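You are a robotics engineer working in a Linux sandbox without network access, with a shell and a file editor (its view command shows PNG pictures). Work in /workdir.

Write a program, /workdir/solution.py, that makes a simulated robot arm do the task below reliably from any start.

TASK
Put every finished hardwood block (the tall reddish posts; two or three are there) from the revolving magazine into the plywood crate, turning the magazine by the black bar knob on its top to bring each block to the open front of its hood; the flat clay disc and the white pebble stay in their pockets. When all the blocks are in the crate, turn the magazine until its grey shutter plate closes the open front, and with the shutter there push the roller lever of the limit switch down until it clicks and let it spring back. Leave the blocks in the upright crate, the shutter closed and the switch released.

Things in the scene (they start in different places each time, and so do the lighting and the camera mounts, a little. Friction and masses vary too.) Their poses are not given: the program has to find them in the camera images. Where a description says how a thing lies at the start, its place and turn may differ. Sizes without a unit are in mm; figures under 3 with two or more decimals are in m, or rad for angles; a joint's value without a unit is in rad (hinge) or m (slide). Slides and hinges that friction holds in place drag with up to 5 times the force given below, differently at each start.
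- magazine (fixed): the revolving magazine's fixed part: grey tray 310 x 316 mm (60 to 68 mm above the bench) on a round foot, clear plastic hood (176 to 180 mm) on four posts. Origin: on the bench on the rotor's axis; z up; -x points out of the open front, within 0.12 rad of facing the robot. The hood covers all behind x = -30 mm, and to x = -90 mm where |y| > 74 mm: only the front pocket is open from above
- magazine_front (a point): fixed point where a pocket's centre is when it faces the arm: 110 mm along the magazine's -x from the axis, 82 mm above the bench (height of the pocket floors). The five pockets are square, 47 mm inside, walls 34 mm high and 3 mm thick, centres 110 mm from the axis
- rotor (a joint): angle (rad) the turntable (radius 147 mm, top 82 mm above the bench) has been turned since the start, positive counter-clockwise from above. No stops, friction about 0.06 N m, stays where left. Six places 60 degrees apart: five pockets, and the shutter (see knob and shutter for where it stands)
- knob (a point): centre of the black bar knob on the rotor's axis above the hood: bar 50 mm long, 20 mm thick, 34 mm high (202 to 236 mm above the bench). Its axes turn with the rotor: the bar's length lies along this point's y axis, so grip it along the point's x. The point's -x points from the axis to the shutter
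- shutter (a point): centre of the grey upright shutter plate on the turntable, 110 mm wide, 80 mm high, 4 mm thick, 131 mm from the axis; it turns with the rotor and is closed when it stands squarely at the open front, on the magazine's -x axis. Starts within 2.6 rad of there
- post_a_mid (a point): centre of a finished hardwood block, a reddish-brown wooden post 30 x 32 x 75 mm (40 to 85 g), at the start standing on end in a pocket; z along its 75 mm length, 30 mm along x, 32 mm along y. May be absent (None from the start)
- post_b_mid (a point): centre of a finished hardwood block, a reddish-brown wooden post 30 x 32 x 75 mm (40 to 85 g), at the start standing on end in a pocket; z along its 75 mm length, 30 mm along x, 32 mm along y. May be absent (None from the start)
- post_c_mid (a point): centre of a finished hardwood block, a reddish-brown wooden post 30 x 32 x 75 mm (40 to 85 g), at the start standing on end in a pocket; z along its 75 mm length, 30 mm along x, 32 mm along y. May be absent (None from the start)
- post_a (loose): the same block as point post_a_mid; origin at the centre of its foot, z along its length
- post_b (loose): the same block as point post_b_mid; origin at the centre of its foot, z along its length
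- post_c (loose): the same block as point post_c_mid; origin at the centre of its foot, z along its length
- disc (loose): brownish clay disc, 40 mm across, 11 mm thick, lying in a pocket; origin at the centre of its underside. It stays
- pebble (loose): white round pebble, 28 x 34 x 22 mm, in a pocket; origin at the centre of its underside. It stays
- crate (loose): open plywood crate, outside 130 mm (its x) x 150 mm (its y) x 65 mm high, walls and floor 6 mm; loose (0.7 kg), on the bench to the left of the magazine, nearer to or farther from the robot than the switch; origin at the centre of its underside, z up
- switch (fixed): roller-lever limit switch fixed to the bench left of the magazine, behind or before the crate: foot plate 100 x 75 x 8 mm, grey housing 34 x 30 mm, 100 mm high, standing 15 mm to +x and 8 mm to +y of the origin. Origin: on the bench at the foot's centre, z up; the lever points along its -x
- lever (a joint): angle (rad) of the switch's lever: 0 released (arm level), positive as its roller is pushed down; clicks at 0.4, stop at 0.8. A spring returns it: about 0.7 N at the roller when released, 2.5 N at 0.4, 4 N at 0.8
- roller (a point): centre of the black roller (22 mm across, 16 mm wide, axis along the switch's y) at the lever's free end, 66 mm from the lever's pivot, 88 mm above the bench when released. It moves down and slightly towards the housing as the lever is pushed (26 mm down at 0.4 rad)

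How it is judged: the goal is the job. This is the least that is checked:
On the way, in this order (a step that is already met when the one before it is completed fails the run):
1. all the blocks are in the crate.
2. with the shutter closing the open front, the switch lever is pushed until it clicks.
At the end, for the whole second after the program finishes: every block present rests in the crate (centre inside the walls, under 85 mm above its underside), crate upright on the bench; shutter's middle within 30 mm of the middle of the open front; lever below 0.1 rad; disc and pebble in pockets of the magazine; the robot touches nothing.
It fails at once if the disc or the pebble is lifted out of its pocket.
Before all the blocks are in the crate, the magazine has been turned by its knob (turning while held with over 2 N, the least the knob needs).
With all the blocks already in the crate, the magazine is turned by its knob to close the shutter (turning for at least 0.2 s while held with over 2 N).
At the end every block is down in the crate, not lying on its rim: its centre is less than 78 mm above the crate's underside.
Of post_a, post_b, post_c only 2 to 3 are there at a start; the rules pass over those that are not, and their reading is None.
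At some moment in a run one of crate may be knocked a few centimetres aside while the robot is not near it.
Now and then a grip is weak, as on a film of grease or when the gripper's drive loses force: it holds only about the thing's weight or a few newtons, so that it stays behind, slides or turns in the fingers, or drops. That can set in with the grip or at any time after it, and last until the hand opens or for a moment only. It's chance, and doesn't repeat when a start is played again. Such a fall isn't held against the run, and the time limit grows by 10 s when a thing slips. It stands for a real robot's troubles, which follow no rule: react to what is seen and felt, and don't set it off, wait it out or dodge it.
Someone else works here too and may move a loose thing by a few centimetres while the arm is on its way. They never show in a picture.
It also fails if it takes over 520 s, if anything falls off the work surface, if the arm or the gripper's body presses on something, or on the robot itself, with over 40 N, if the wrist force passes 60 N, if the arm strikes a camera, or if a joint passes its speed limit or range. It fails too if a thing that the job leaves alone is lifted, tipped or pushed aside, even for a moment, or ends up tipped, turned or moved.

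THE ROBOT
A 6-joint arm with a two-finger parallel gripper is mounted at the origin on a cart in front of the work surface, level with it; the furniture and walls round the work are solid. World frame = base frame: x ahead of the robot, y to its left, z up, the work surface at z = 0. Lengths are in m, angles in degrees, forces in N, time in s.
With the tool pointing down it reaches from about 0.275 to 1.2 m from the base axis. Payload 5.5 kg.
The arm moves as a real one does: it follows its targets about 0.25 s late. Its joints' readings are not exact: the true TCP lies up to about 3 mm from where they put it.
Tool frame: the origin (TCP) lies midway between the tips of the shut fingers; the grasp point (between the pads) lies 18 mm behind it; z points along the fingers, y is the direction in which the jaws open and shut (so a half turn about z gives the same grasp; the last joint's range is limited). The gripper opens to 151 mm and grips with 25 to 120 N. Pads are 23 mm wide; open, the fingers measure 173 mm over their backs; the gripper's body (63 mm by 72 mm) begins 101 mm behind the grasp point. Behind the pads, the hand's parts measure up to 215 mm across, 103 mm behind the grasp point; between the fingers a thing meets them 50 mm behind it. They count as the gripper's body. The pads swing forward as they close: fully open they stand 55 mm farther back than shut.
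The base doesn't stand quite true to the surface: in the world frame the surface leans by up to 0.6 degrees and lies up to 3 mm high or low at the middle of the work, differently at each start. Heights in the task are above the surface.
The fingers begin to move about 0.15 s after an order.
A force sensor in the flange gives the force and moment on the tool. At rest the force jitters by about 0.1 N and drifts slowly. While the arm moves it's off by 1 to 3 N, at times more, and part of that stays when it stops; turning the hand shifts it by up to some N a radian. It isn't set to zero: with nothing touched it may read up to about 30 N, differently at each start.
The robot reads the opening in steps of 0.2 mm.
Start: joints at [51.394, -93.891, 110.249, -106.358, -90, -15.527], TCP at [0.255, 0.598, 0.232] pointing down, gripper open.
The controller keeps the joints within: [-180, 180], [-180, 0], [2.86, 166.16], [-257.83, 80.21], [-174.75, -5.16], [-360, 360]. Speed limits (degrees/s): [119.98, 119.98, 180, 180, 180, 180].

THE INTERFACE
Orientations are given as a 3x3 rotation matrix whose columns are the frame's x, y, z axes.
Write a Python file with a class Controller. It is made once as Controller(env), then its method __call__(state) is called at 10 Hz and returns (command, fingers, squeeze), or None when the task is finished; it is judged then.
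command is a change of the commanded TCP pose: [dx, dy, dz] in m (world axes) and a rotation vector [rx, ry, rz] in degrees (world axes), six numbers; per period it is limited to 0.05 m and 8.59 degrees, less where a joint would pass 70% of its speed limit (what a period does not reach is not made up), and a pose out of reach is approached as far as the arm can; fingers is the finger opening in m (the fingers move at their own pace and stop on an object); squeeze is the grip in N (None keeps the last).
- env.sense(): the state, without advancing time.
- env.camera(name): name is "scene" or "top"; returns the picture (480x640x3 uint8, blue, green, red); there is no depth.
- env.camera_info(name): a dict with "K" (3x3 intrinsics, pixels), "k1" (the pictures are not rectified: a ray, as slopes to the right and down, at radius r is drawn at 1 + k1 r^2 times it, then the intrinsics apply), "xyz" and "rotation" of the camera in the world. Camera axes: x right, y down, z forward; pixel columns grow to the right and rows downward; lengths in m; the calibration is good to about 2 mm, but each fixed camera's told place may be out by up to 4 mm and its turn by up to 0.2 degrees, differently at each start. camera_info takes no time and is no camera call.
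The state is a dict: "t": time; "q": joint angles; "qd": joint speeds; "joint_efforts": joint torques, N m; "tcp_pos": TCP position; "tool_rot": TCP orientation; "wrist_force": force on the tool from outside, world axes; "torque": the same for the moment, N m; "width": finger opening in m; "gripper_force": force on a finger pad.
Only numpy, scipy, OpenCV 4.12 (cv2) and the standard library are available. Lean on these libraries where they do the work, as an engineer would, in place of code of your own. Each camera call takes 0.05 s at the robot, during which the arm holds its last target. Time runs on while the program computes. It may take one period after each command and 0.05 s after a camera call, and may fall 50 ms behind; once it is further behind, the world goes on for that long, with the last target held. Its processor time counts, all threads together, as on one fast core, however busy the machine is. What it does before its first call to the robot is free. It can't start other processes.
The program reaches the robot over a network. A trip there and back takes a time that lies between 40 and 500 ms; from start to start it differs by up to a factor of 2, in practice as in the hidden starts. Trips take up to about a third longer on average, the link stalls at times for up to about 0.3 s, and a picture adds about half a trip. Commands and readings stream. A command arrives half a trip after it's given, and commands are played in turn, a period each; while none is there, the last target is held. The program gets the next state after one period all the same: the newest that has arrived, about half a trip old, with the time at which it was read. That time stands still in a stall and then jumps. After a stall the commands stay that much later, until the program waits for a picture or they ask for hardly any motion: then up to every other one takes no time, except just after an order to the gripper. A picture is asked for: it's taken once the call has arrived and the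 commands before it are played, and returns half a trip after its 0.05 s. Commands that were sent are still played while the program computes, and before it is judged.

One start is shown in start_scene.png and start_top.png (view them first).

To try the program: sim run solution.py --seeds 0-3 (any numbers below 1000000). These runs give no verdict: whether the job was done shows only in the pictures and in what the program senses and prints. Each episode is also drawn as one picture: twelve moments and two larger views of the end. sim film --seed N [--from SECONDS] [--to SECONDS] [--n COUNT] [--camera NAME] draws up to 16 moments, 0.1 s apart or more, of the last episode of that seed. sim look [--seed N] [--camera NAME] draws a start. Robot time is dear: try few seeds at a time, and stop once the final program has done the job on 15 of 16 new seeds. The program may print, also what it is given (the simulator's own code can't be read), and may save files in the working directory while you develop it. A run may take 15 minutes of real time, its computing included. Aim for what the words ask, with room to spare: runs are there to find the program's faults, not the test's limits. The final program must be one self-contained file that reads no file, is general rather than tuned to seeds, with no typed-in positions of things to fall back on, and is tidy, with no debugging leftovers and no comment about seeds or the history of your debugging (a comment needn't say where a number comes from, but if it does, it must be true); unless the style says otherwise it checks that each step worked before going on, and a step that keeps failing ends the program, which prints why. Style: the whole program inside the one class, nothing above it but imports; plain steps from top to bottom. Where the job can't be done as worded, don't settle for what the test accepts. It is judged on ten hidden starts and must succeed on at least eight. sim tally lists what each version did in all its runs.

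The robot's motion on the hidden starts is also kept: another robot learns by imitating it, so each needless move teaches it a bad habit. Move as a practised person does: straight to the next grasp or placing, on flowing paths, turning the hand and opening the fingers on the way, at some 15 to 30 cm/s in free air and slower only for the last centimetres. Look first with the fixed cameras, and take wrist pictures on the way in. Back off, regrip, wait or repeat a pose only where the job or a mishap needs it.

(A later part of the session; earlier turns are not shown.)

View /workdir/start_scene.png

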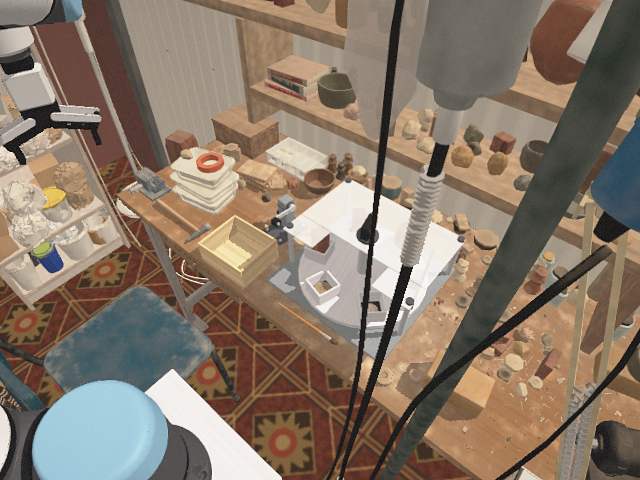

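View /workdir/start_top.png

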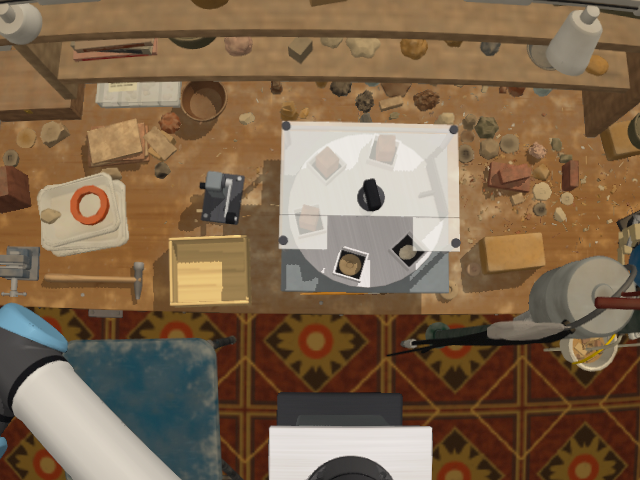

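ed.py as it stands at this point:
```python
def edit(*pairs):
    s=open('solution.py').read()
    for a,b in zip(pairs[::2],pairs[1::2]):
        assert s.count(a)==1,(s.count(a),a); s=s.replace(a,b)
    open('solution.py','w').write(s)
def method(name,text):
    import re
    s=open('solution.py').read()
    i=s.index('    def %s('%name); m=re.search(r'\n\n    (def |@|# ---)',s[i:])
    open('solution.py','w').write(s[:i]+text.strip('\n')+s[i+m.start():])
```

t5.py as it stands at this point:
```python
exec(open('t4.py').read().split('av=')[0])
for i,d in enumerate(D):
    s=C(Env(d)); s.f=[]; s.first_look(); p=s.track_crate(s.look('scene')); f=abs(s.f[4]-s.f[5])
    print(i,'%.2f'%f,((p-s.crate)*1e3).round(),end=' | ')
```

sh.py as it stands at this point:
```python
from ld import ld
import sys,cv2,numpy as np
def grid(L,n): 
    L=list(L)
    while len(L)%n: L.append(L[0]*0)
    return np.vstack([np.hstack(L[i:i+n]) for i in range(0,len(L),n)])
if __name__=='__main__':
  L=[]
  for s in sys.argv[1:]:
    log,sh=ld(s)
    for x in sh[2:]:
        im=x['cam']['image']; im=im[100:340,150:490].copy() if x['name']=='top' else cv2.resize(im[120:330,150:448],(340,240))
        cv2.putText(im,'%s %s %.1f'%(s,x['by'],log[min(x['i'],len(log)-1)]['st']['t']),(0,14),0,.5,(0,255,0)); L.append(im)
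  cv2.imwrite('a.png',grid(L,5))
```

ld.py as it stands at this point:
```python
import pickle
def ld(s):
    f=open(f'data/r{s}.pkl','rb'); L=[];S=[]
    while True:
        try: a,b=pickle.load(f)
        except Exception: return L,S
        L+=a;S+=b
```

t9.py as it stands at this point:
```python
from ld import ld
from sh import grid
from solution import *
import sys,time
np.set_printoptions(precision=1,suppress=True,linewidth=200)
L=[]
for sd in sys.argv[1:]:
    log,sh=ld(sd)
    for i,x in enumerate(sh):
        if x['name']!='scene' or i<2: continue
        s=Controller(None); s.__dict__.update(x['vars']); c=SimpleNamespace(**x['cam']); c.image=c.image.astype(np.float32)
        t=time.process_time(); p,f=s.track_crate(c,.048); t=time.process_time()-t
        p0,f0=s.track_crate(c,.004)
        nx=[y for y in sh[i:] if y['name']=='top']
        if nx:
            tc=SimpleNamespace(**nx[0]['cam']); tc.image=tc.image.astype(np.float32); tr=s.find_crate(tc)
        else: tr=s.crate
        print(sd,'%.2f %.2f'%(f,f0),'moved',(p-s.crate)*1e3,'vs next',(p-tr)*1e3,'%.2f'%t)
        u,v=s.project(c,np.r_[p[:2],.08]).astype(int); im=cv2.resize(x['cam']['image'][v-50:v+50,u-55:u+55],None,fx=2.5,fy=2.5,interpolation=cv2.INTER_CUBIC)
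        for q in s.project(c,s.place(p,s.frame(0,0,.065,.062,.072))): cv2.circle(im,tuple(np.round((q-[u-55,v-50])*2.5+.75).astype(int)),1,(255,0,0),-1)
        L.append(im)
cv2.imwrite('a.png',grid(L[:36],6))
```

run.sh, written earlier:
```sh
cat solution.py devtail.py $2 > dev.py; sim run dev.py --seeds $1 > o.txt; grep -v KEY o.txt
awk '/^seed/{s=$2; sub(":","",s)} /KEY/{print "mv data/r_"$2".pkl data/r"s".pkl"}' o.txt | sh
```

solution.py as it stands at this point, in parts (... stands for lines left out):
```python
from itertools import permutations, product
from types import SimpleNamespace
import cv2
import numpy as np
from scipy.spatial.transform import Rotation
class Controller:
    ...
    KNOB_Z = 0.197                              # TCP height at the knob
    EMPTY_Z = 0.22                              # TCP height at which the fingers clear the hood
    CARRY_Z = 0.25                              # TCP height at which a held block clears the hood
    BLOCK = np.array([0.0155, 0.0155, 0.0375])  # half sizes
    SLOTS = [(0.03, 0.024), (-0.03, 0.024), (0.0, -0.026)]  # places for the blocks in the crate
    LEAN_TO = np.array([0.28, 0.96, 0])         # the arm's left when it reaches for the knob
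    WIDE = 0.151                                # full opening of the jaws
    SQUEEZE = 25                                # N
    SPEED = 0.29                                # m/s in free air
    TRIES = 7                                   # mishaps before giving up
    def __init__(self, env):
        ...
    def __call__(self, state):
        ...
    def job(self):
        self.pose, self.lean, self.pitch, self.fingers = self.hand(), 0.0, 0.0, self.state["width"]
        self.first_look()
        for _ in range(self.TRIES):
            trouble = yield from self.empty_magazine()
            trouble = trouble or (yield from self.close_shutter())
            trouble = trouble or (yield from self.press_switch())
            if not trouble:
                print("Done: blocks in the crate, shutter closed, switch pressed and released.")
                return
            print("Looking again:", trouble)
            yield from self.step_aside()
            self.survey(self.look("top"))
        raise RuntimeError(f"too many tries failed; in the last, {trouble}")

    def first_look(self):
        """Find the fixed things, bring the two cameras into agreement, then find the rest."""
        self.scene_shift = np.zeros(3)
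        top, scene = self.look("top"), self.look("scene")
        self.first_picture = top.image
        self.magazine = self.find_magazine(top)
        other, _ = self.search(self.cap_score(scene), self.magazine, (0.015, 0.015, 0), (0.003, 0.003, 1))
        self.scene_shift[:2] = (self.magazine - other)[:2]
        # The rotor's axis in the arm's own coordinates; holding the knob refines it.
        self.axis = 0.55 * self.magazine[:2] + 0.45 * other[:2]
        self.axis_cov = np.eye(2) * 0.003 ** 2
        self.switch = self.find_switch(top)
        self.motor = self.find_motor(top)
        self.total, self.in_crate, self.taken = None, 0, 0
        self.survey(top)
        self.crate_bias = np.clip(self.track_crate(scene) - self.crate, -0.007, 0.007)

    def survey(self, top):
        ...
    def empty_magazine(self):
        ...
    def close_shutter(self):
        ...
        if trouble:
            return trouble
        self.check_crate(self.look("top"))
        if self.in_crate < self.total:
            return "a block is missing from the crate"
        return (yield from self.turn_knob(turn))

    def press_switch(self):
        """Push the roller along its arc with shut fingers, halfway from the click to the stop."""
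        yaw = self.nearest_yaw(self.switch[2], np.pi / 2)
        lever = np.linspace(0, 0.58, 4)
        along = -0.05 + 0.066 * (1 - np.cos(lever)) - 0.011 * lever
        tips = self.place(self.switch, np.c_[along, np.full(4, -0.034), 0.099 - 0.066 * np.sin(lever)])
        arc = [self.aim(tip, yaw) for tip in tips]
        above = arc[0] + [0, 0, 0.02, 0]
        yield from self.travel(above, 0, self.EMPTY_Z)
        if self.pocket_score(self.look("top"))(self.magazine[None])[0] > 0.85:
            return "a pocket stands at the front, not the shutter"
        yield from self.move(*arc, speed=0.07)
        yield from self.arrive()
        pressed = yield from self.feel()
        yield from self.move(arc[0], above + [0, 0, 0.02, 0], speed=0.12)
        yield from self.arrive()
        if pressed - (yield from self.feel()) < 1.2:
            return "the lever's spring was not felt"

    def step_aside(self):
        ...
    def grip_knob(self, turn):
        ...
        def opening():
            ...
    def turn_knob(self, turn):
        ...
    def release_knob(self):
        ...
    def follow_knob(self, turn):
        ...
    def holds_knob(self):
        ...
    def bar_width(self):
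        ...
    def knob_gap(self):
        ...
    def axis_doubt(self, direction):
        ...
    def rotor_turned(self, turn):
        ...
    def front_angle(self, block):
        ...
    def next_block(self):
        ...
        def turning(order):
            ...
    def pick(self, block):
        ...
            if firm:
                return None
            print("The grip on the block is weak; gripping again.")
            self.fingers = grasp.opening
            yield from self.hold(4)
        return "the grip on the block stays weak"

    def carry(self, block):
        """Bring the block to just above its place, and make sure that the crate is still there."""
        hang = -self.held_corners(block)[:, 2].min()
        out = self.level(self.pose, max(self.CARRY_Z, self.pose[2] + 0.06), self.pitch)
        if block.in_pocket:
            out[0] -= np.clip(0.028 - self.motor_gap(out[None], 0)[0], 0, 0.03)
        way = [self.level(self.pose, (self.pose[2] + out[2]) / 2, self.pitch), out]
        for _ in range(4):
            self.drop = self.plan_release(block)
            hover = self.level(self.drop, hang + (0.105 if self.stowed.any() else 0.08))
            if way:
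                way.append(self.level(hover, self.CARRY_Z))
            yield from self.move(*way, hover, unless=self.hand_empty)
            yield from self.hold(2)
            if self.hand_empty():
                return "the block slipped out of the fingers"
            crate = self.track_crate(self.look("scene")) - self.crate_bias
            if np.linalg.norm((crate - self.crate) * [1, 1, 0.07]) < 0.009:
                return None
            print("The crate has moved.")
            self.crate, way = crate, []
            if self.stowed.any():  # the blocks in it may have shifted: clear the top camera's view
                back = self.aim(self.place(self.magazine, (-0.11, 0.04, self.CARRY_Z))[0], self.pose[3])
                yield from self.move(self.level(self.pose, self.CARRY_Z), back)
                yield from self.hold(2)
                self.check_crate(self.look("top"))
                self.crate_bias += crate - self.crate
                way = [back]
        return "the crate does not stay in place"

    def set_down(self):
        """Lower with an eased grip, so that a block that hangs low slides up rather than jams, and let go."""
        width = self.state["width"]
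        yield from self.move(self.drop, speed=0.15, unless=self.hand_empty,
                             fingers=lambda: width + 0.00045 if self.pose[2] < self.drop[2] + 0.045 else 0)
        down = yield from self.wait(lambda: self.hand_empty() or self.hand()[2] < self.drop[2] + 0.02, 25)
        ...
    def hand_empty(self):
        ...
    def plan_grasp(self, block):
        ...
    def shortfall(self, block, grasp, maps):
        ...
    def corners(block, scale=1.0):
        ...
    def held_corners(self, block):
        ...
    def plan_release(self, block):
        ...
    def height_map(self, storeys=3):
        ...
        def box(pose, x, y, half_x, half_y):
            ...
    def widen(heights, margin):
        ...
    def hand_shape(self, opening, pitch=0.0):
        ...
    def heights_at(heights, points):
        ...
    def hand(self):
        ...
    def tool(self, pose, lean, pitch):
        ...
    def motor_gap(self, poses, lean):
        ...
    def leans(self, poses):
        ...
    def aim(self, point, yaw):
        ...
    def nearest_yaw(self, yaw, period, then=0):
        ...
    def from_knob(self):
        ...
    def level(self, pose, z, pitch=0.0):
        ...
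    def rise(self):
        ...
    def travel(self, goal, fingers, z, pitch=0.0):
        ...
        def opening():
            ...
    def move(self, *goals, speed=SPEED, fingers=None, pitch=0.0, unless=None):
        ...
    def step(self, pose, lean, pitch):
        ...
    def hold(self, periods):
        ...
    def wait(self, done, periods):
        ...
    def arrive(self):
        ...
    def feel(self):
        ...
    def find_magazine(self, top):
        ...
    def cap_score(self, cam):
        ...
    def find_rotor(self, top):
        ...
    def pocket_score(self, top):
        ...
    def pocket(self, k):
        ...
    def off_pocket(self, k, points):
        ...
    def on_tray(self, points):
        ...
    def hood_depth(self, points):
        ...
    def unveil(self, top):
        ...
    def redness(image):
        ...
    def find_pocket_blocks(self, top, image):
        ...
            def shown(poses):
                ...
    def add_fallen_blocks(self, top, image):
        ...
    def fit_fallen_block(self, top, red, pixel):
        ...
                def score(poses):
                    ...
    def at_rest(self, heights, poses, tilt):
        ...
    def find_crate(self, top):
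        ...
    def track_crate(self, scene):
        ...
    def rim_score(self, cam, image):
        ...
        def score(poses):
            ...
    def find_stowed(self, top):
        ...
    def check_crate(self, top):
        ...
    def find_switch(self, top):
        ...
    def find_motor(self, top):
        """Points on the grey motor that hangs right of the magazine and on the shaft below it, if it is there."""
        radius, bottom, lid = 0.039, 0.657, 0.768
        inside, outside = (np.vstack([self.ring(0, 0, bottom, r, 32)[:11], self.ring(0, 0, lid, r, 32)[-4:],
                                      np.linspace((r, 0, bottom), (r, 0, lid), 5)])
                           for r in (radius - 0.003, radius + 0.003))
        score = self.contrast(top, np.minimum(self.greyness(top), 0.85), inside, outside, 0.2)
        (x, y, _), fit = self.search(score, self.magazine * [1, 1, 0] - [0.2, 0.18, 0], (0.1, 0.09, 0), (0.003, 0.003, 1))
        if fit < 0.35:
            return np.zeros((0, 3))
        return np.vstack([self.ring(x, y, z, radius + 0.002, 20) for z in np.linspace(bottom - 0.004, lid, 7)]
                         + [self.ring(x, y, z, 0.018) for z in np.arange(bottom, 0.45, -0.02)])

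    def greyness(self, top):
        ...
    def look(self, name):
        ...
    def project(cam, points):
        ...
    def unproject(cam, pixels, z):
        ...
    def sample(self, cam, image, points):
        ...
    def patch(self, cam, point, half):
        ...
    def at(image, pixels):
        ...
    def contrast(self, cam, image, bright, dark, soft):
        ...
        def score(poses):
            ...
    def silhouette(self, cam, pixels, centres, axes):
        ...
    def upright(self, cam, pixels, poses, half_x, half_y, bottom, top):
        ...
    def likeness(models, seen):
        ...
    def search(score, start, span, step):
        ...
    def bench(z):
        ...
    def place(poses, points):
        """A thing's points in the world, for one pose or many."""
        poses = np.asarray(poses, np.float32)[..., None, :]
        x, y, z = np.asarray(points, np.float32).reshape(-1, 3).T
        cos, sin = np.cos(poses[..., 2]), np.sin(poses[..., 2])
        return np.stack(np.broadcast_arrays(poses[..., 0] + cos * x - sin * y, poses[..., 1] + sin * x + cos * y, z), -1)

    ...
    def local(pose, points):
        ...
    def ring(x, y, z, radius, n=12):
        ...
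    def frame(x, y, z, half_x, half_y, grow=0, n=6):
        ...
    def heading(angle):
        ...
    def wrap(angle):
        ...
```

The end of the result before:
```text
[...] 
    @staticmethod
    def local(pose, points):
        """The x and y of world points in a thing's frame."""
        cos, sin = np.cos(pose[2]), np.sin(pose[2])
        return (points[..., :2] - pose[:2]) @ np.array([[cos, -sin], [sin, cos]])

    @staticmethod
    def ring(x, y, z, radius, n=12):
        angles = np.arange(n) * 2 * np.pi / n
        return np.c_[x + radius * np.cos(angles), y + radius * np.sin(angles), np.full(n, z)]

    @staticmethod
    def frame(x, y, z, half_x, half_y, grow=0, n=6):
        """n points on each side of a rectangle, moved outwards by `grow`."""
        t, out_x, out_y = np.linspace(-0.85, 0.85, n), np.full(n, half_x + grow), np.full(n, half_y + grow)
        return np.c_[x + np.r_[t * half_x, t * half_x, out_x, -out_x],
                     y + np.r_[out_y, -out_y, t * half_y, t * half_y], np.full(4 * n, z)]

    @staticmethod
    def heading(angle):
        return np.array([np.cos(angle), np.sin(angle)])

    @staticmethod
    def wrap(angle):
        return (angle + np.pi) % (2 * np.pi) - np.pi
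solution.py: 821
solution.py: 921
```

```bash
cd /workdir; python3 - <<'E'
from ed import *
edit('''            trouble = trouble or (yield from self.press_switch())
''','''            trouble = trouble or (yield from self.free_roller())
            trouble = trouble or (yield from self.press_switch())
''',
'''    def press_switch(self):''','''    def free_roller(self):
        """If the crate has been knocked under the roller, take it by a wall and draw it back."""
        if self.roller_gap() > 0.007:
            return None
        pull = (self.roller_gap() - 0.025) * self.heading(self.switch[2])
        spots = self.place(self.crate, self.frame(0, 0, 0.047, 0.062, 0.072, n=11))
        poses = np.c_[spots[:, :2], self.crate[2] + np.repeat([0, np.pi / 2], 22)]
        shape = self.hand_shape(0.024)
        lowest = (self.heights_at(self.widen(self.height_map(), 0.006), self.place(poses, shape)) - shape[:, 2]).max(1)
        free = poses[lowest < 0.047]
        if not len(free):
            raise RuntimeError("the crate blocks the roller, and there is no room to grip it")
        x, y, yaw = free[(free[:, :2] @ pull).argmax()]
        yield from self.travel(self.aim((x, y, 0.047), self.nearest_yaw(yaw, np.pi)), 0.024, self.EMPTY_Z)
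        for self.fingers in np.linspace(0.024, 0, 7):
            yield from self.hold(1)
        if not (yield from self.wait(lambda: self.state["gripper_force"] > 10 and self.state["width"] > 0.003, 15)):
            return "the fingers missed the crate's wall"
        yield from self.move(self.pose + [*pull, 0.001, 0], speed=0.06)
        yield from self.arrive()
        self.crate[:2] += pull
        self.fingers = 0.02
        yield from self.hold(3)

    def roller_gap(self):
        """The room between the crate and the way down of the roller and the fingers."""
        way = self.place(self.switch, self.frame(-0.046, -0.032, 0, 0.012, 0.014))
        return (np.abs(self.local(self.crate, way)) - [0.065, 0.075]).max(1).min()

    def press_switch(self):''',
'''        yield from self.move(*arc, speed=0.07)
''','''        if self.roller_gap() < 0.07:
            self.crate = self.track_crate(self.look("scene")) - self.crate_bias
            if self.roller_gap() < 0.002:
                return "the crate stands under the roller"
        yield from self.move(*arc, speed=0.07)
''',
'''        (x, y, _), fit = self.search(score, self.magazine * [1, 1, 0] - [0.2, 0.18, 0], (0.1, 0.09, 0), (0.003, 0.003, 1))
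''','''        front_right = self.magazine * [1, 1, 0] - [0.2, 0.18, 0]
        (x, y, _), fit = self.search(score, front_right, (0.1, 0.09, 0), (0.003, 0.003, 1))
''',
'''        return np.stack(np.broadcast_arrays(poses[..., 0] + cos * x - sin * y, poses[..., 1] + sin * x + cos * y, z), -1)
''','''        x, y = poses[..., 0] + cos * x - sin * y, poses[..., 1] + sin * x + cos * y
        return np.stack(np.broadcast_arrays(x, y, z), -1)
''')
E
cat > t5.py <<'E'
exec(open('t4.py').read().split('av=')[0])
for i,d in enumerate(D):
    s=C(Env(d)); s.f=[]; s.first_look()
    print(i,s.total,'%.0f'%(s.roller_gap()*1e3),'%.2f'%min(abs(s.wrap(s.front_angle(b)-s.rotor)) for b in s.blocks),end=' | ')
E
python3 t5.py
cat > inj3.py <<'E'
Dev=Controller
class Controller(Dev):
    shoved=False
    def close_shutter(s):
        if not s.shoved:
            s.shoved=True; d=s.roller_gap()+.003
            p=s.place(s.crate,(-.062,-.02,.047))[0]
            yield from s.travel(s.aim(p,s.nearest_yaw(s.crate[2]+np.pi/2,np.pi)),.024,.22)
            s.fingers=0; yield from s.hold(10)
            yield from s.move(s.pose+[d,0,.001,0],speed=.05); yield from s.hold(6); s.fingers=.02; yield from s.hold(4)
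        r=yield from Dev.close_shutter(s)
        print('gap',s.roller_gap()); return r
E
echo; sh run.sh 12 inj3.py; python3 sh.py 12
```

View /workdir/a.png

```text
0 2 115 2.24 | 1 2 20 0.58 | 2 2 113 0.84 | 3 3 123 0.72 | 4 2 21 0.64 | 5 3 133 0.78 | 6 2 130 1.21 | 7 3 21 0.63 | 8 2 122 1.43 | 9 2 108 0.97 | 10 3 46 0.73 | 11 2 44 0.88 | 12 2 24 0.95 | 13 3 137 0.22 | 14 2 27 0.97 | 15 2 46 0.23 | 16 2 38 1.30 | 17 2 21 0.48 | 18 2 19 1.45 | 19 2 37 1.89 | 20 3 139 0.43 | 21 2 138 2.17 | 22 3 51 0.70 | 23 2 24 2.51 | 24 3 156 0.05 | 25 3 139 0.61 | 26 2 26 1.43 | 27 3 29 0.52 | 28 3 20 0.80 | 29 2 52 1.47 | 30 2 115 1.13 | 31 3 20 0.42 | 32 3 130 1.20 | 33 3 34 0.83 | 34 2 143 0.12 | 35 2 152 1.08 | 36 3 24 1.02 | 37 2 124 1.93 | 38 3 44 1.04 | 39 2 151 0.36 | 
seed 12: stopped at 31.32 s: the force at the wrist passed 60 N (31.32 s, 1.04 s of it while the program computed)
  peaks (forces smoothed over 0.04 s; joint_speed as a share of its limit): {'wrist_N': 86.79, 'joint_speed': 0.46}; upsets: ['crate knocked at 12.0 s']
  printed:
    The crate has moved.
    The crate has moved.
    The crate has moved.
    The crate has moved.
    Looking again: the crate does not stay in place
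seed 12 drawn, picture: /workdir/pics/film_63_12.png
1 run
```

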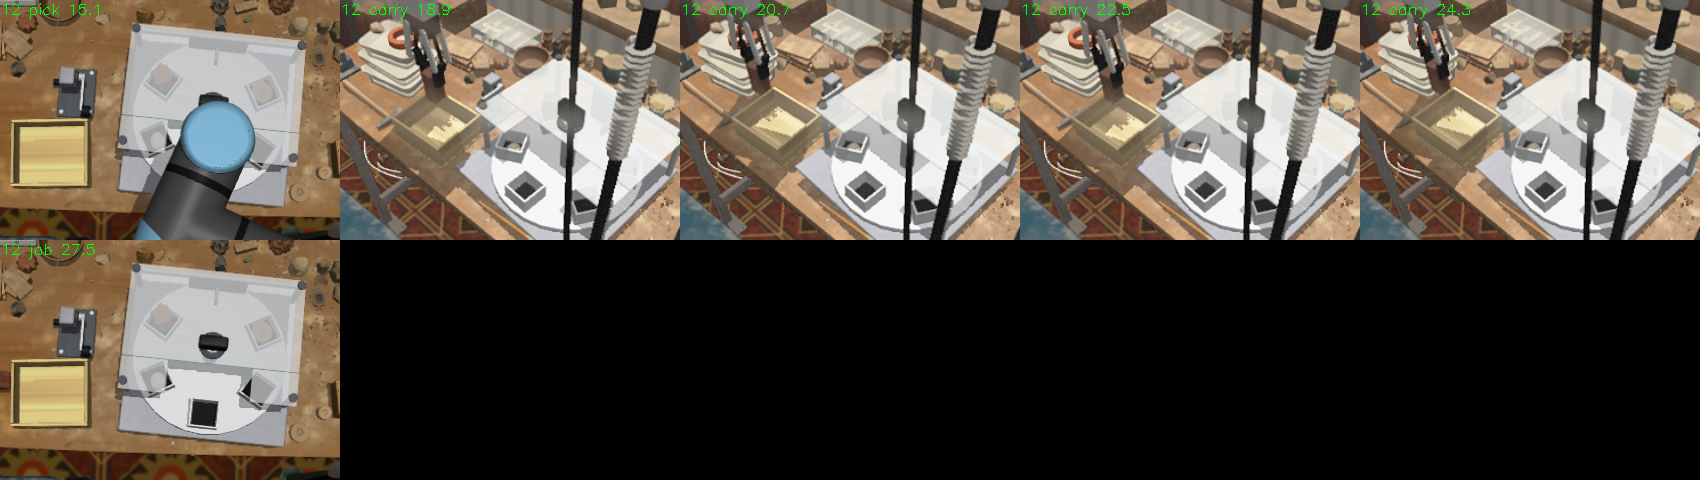

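```bash
cd /workdir; cat > t9.py <<'E'
from ld import ld
from sh import grid
from solution import *
import sys,time
np.set_printoptions(precision=0,suppress=True,linewidth=200)
class T(Controller):
    def scores(self,scene):
        blue,green,red=np.moveaxis(scene.image.copy(),-1,0)
        yellow=np.clip((green-blue)/(np.abs(red-blue)+8),0.35,0.7)
        pixels = self.patch(scene, np.r_[self.crate[:2], 0.065], 80)
        hidden = pixels[self.hood_depth(self.unproject(scene, pixels, 0.178)) > -0.004]
        green=green.copy(); green[hidden[:, 1], hidden[:, 0]] = np.nan; yellow[hidden[:, 1], hidden[:, 0]] = np.nan
        rim=self.rim_score(scene,green)
        inside,outside=(self.frame(0,0,0,.065,.075,g,12) for g in(-.005,.005))
        far=np.linalg.norm(self.place(self.crate,outside)-scene.xyz,axis=1)>np.linalg.norm(self.place(self.crate,inside)-scene.xyz,axis=1)
        inside[far,2]=outside[far,2]=.065
        def edge(p):
            g=np.fmax(self.sample(scene,yellow,self.place(p,inside))-self.sample(scene,yellow,self.place(p,outside)),0)
            return (g/(g+.08)).mean(-1)
        self.y=yellow
        return rim,edge,lambda p:(rim(p)+edge(p))/2
L=[]
for sd in sys.argv[1:]:
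    log,sh=ld(sd)
    for i,x in enumerate(sh):
        if x['name']!='scene' or x['by'] not in('stow','carry'): continue
        s=T(None); s.__dict__.update(x['vars']); c=SimpleNamespace(**x['cam']); c.image=c.image.astype(np.float32)
        if sd=='12': s.crate=sh[3]['vars']['crate']
        print(sd,end=' ')
        for sc in s.scores(c):
            p,f=s.search(sc,s.crate,(.068,.068,.18),(.004,.004,.06))
            G=np.mgrid[-.068:.069:.004,-.068:.069:.004,-.18:.19:.06].reshape(3,-1).T+p; v=sc(G)
            print((p-s.crate)*1e3,'%.2f 2nd %.2f'%(f,v[np.linalg.norm((G-p)[:,:2],axis=1)>.013].max()),end=' | ')
        print()
        u,v=s.project(c,np.r_[p[:2],.06]).astype(int); L.append(cv2.resize(np.uint8(np.nan_to_num(s.y-.35)*720)[v-50:v+50,u-55:u+55],None,fx=1.5,fy=1.5))
cv2.imwrite('a.png',grid(L,9))
E
python3 t9.py 12 1 2 3 4 5 6 25 7 8 9 10 11 13 15
```

View /workdir/a.png

```text
12 [-3. 47.  8.] 0.29 2nd 0.29 | [-1. -2. 22.] 0.51 2nd 0.42 | [-1. -2. 15.] 0.40 2nd 0.30 | 
12 [-1. -2.  8.] 0.49 2nd 0.31 | [-1. -2. 22.] 0.60 2nd 0.43 | [-1. -2. 15.] 0.54 2nd 0.33 | 
12 [-3. 48. 38.] 0.30 2nd 0.30 | [-1. -1.  8.] 0.50 2nd 0.44 | [-1. -2.  0.] 0.40 2nd 0.29 | 
12 [-2. -2.  8.] 0.49 2nd 0.32 | [-1. -2. 15.] 0.59 2nd 0.41 | [-1. -2.  8.] 0.54 2nd 0.31 | 
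1 [ 1. -2. 15.] 0.51 2nd 0.36 | [3. 1. 8.] 0.63 2nd 0.43 | [ 1. -1.  8.] 0.56 2nd 0.37 | 
1 [2. 1. 8.] 0.45 2nd 0.30 | [ 3. -1.  8.] 0.62 2nd 0.43 | [2. 0. 0.] 0.53 2nd 0.32 | 
2 [20. -7.  8.] 0.52 2nd 0.35 | [21. -7.  8.] 0.47 2nd 0.34 | [21. -7.  8.] 0.49 2nd 0.33 | 
2 [2. 2. 8.] 0.52 2nd 0.35 | [4. 3. 8.] 0.47 2nd 0.34 | [3. 2. 8.] 0.49 2nd 0.34 | 
3 [ 2. -1. -8.] 0.33 2nd 0.25 | [  3.   1. -15.] 0.43 2nd 0.32 | [ 3.  0. -8.] 0.38 2nd 0.23 | 
3 [ 2. -2.  0.] 0.42 2nd 0.26 | [  3.   1. -15.] 0.45 2nd 0.33 | [  2.  -1. -15.] 0.43 2nd 0.29 | 
3 [ 1. -1.  8.] 0.34 2nd 0.24 | [ 0.  2. 52.] 0.36 2nd 0.23 | [ 1.  0. 15.] 0.35 2nd 0.23 | 
4 [-3.  2. 15.] 0.76 2nd 0.41 | [-1.  4.  0.] 0.67 2nd 0.46 | [-2.  2.  8.] 0.71 2nd 0.38 | 
4 [-4.  2. 22.] 0.59 2nd 0.32 | [0. 3. 0.] 0.62 2nd 0.45 | [-3.  2. 22.] 0.59 2nd 0.34 | 
5 [  0.   4. -22.] 0.45 2nd 0.33 | [  2.   4. -38.] 0.32 2nd 0.28 | [  0.   4. -22.] 0.38 2nd 0.28 | 
5 [  1.   3. -15.] 0.35 2nd 0.29 | [  3.  51. -82.] 0.21 2nd 0.18 | [  2.   2. -15.] 0.27 2nd 0.24 | 
5 [ 1.  4. -8.] 0.34 2nd 0.21 | [ -17.    9. -180.] 0.18 2nd 0.16 | [1. 4. 0.] 0.24 2nd 0.17 | 
6 [2. 3. 8.] 0.48 2nd 0.29 | [3. 4. 8.] 0.37 2nd 0.27 | [2. 4. 8.] 0.42 2nd 0.28 | 
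6 [2. 4. 8.] 0.43 2nd 0.25 | [ 3.  5. -8.] 0.39 2nd 0.25 | [2. 4. 0.] 0.40 2nd 0.24 | 
25 [ 1. -2.  0.] 0.56 2nd 0.33 | [ 1. -1.  0.] 0.42 2nd 0.28 | [ 1. -1.  7.] 0.49 2nd 0.29 | 
25 [ 1. -2.  7.] 0.53 2nd 0.38 | [  1.  -3. -38.] 0.39 2nd 0.29 | [ 1. -2.  0.] 0.45 2nd 0.31 | 
25 [ 1. -2. -8.] 0.53 2nd 0.31 | [1. 0. 0.] 0.36 2nd 0.24 | [ 0. -2.  0.] 0.44 2nd 0.27 | 
7 [ 5.  3. 22.] 0.48 2nd 0.32 | [  5.   5. -15.] 0.40 2nd 0.38 | [ 5.  3. 22.] 0.42 2nd 0.31 | 
8 [ 0. -2. -7.] 0.27 2nd 0.21 | [2. 2. 8.] 0.27 2nd 0.26 | [2. 0. 8.] 0.26 2nd 0.23 | 
8 [0. 1. 8.] 0.42 2nd 0.29 | [ 1.  3. 30.] 0.36 2nd 0.28 | [0. 1. 8.] 0.38 2nd 0.26 | 
9 [1. 2. 0.] 0.44 2nd 0.29 | [2. 3. 0.] 0.42 2nd 0.34 | [1. 2. 0.] 0.43 2nd 0.32 | 
9 [-1. -4.  8.] 0.40 2nd 0.24 | [ -2.  -1. -30.] 0.41 2nd 0.36 | [-2. -3.  8.] 0.39 2nd 0.28 | 
10 [  1.   4. -22.] 0.38 2nd 0.28 | [2. 5. 8.] 0.45 2nd 0.38 | [1. 5. 8.] 0.41 2nd 0.31 | 
10 [0. 5. 0.] 0.28 2nd 0.24 | [2. 4. 8.] 0.38 2nd 0.29 | [0. 5. 0.] 0.32 2nd 0.25 | 
10 [  1.   5. -30.] 0.41 2nd 0.29 | [ 1.  6. 22.] 0.47 2nd 0.29 | [1. 5. 8.] 0.43 2nd 0.29 | 
11 [ 0. -1. 23.] 0.63 2nd 0.31 | [-2.  1. 30.] 0.55 2nd 0.38 | [ 0.  0. 15.] 0.59 2nd 0.30 | 
11 [ 0. -1. 15.] 0.66 2nd 0.33 | [ 1. -1. 30.] 0.56 2nd 0.36 | [ 1. -1. 23.] 0.61 2nd 0.32 | 
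13 [   2.   60. -135.] 0.13 2nd 0.13 | [ -31.   61. -135.] 0.20 2nd 0.19 | [-32.  40. -60.] 0.12 2nd 0.13 | 
13 [  1.  60. -75.] 0.18 2nd 0.18 | [  2.   4. -15.] 0.22 2nd 0.20 | [ 1. 49.  0.] 0.18 2nd 0.18 | 
13 [-1.  1. -8.] 0.31 2nd 0.21 | [-3.  2. 15.] 0.26 2nd 0.19 | [  0.   2. -15.] 0.27 2nd 0.19 | 
15 [6. 5. 0.] 0.46 2nd 0.28 | [ 6.  6. 15.] 0.45 2nd 0.38 | [6. 5. 7.] 0.45 2nd 0.29 | 
15 [ 7.  4. 15.] 0.61 2nd 0.36 | [ 6.  7. 30.] 0.50 2nd 0.35 | [ 7.  5. 15.] 0.54 2nd 0.33 |
```

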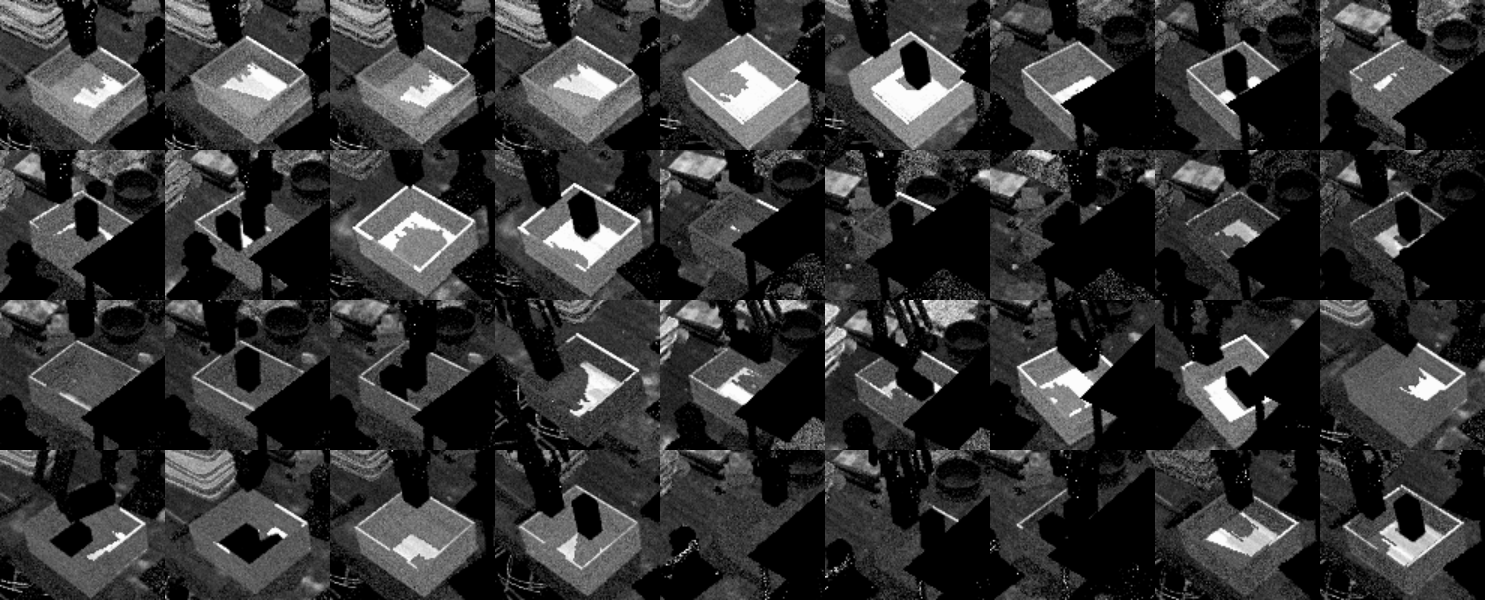

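```bash
cd /workdir; python3 - <<'E'
from ed import *
method('track_crate','''
    def crate_shift(self, scene):
        """How far the scene camera, by rim and outline, clearly sees the crate from its last pose; and the fit."""
        blue, green, red = cv2.split(scene.image)
        yellow = np.clip((green - blue) / (np.abs(red - blue) + 8), 0.35, 0.7)
        pixels = self.patch(scene, np.r_[self.crate[:2], 0.065], 80)
        u, v = pixels[self.hood_depth(self.unproject(scene, pixels, 0.178)) > -0.004].T
        green[v, u] = yellow[v, u] = np.nan
        rim = self.rim_score(scene, 150 * np.log(green + 10))
        lines = np.array([self.frame(0, 0, 0, 0.065, 0.075, grow, 12) for grow in (-0.005, 0.005)])
        inner, outer = (np.linalg.norm(self.place(self.crate, line) - scene.xyz, axis=1) for line in lines)
        lines[:, outer > inner, 2] = 0.065  # the outline runs along the top of the far walls

        def score(poses):
            inside, outside = (self.sample(scene, yellow, self.place(poses, line)) for line in lines)
            edge = np.fmax(inside - outside, 0)
            return (rim(poses) + (edge / (edge + 0.08)).mean(-1)) / 2

        pose, fit = self.search(score, self.crate, (0.068, 0.068, 0.07), (0.004, 0.004, 0.07))
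        _, unmoved = self.search(score, self.crate, (0.003, 0.003, 0.02), (0.003, 0.003, 0.02))
        return (pose - self.crate) * (fit > max(unmoved + 0.04, 0.2)), fit
''')
method('carry','''
    def carry(self, block):
        """Bring the block to just above its place, and make sure that the crate is still there."""
        out = self.level(self.pose, max(self.CARRY_Z, self.pose[2] + 0.06), self.pitch)
        if block.in_pocket:
            out[0] -= np.clip(0.028 - self.motor_gap(out[None], 0)[0], 0, 0.03)
        yield from self.hover(block, self.level(self.pose, (self.pose[2] + out[2]) / 2, self.pitch), out)
        yield from self.hold(2)
        if self.hand_empty():
            return "the block slipped out of the fingers"
        shift, fit = self.crate_shift(self.look("scene"))
        if not shift.any():
            return None
        print("The crate has moved; following it.")
        if fit > 0.33 and not self.stowed.any():
            self.crate += shift
            yield from self.hover(block)
        else:  # the fit is poor, or the blocks in it may have slid: clear the top camera's view
            back = self.aim(self.place(self.magazine, (-0.11, 0.04, self.CARRY_Z))[0], self.pose[3])
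            yield from self.move(self.level(self.pose, self.CARRY_Z), back)
            yield from self.hold(2)
            self.check_crate(self.look("top"))
            yield from self.hover(block, back)

    def hover(self, block, *way):
        """Choose the block's place and go there, stopping just above the crate and what stands in it."""
        self.drop = self.plan_release(block)
        z = (0.105 if self.stowed.any() else 0.08) - self.held_corners(block)[:, 2].min()
        over = [self.level(self.drop, self.CARRY_Z)] if way else []
        yield from self.move(*way, *over, self.level(self.drop, z), unless=self.hand_empty)
''')
edit("        self.crate_bias = np.clip(self.track_crate(scene) - self.crate, -0.007, 0.007)\n","",
'''            self.crate = self.track_crate(self.look("scene")) - self.crate_bias
''','''            self.crate += self.crate_shift(self.look("scene"))[0]
''')
E
cat > t11.py <<'E'
from ld import ld
from solution import *
import sys
rng=np.random.default_rng(0); np.set_printoptions(precision=0,suppress=True)
for sd in sys.argv[1:]:
    log,sh=ld(sd)
    for x in sh:
        if x['name']!='scene' or x['by'] not in('stow','carry'): continue
        s=Controller(None); s.__dict__.update(x['vars']); c=SimpleNamespace(**x['cam']); c.image=c.image.astype(np.float32)
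        if sd=='12': s.crate=sh[3]['vars']['crate']
        a,f=s.crate_shift(c); d=np.r_[s.heading(rng.uniform(0,6.3))*rng.uniform(.016,.035),0]; s.crate=s.crate+a-d; b,_=s.crate_shift(c)
        print(sd,a[:2]*1e3,'%.2f'%f,'err %.0f'%(np.linalg.norm((b-d)[:2])*1e3),end=' | ')
E
python3 t11.py 12 1 2 3 4 5 6 25 7 8 9 10 11 13 15; echo; sh run.sh 12; sh run.sh 2; sh run.sh 24; python3 sh.py 12 2 24
```

View /workdir/a.png

```text
12 [-0. -0.] 0.40 err 2 | 12 [-0. -0.] 0.54 err 2 | 12 [-0. -0.] 0.39 err 2 | 12 [-0. -0.] 0.54 err 2 | 1 [ 0. -0.] 0.55 err 2 | 1 [ 0. -0.] 0.51 err 1 | 2 [21. -7.] 0.48 err 0 | 2 [0. 0.] 0.49 err 4 | 3 [0. 0.] 0.38 err 3 | 3 [ 0. -0.] 0.42 err 2 | 3 [0. 0.] 0.34 err 1 | 4 [-0.  0.] 0.69 err 3 | 4 [-0.  0.] 0.58 err 4 | 5 [0. 0.] 0.38 err 4 | 5 [0. 0.] 0.27 err 2 | 5 [0. 0.] 0.25 err 3 | 6 [0. 0.] 0.41 err 4 | 6 [0. 0.] 0.40 err 5 | 25 [ 0. -0.] 0.47 err 1 | 25 [ 0. -0.] 0.44 err 2 | 25 [ 0. -0.] 0.43 err 1 | 7 [0. 0.] 0.42 err 6 | 8 [0. 0.] 0.26 err 1 | 8 [0. 0.] 0.37 err 2 | 9 [0. 0.] 0.42 err 2 | 9 [-0. -0.] 0.37 err 3 | 10 [0. 0.] 0.40 err 4 | 10 [0. 0.] 0.31 err 5 | 10 [0. 0.] 0.42 err 5 | 11 [0. 0.] 0.58 err 0 | 11 [ 0. -0.] 0.60 err 1 | 13 [0. 0.] 0.13 err 27 | 13 [0. 0.] 0.19 err 29 | 13 [0. 0.] 0.27 err 1 | 15 [0. 0.] 0.45 err 8 | 15 [0. 0.] 0.54 err 8 | 
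seed 12: stopped at 52.38 s: the force at the wrist passed 60 N (52.38 s, 0.58 s of it while the program computed)
  peaks (forces smoothed over 0.04 s; joint_speed as a share of its limit): {'wrist_N': 62.91, 'joint_speed': 0.56}; upsets: ['crate knocked at 12.0 s']
  printed:
seed 12 drawn, picture: /workdir/pics/film_64_12.png
1 run
seed 2: ran (51.63 s, 0.57 s of it while the program computed)
  peaks (forces smoothed over 0.04 s; joint_speed as a share of its limit): {'wrist_N': 33.46, 'joint_speed': 0.4}; upsets: ['crate was moved 19 mm at 17.9 s']
  printed:
    The crate has moved; following it.
    Done: blocks in the crate, shutter closed, switch pressed and released.
    felt-seen [ 0.4 -3.7] felt-top [-3.2 -3.2] maxlean 1.7 n 2
seed 2 drawn, picture: /workdir/pics/film_65_2.png
1 run
seed 24: ran (73.28 s, 0.94 s of it while the program computed)
  peaks (forces smoothed over 0.04 s; joint_speed as a share of its limit): {'wrist_N': 29.96, 'joint_speed': 0.56}; upsets: ['crate was moved 35 mm at 9.4 s', 'crate knocked at 47.7 s']
  printed:
    The crate has moved; following it.
    The crate has moved; following it.
    Done: blocks in the crate, shutter closed, switch pressed and released.
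    felt-seen [ 4.4 -5.5] felt-top [ 3.7 -8.1] maxlean 4.6 n 3
seed 24 drawn, picture: /workdir/pics/film_66_24.png
1 run
```

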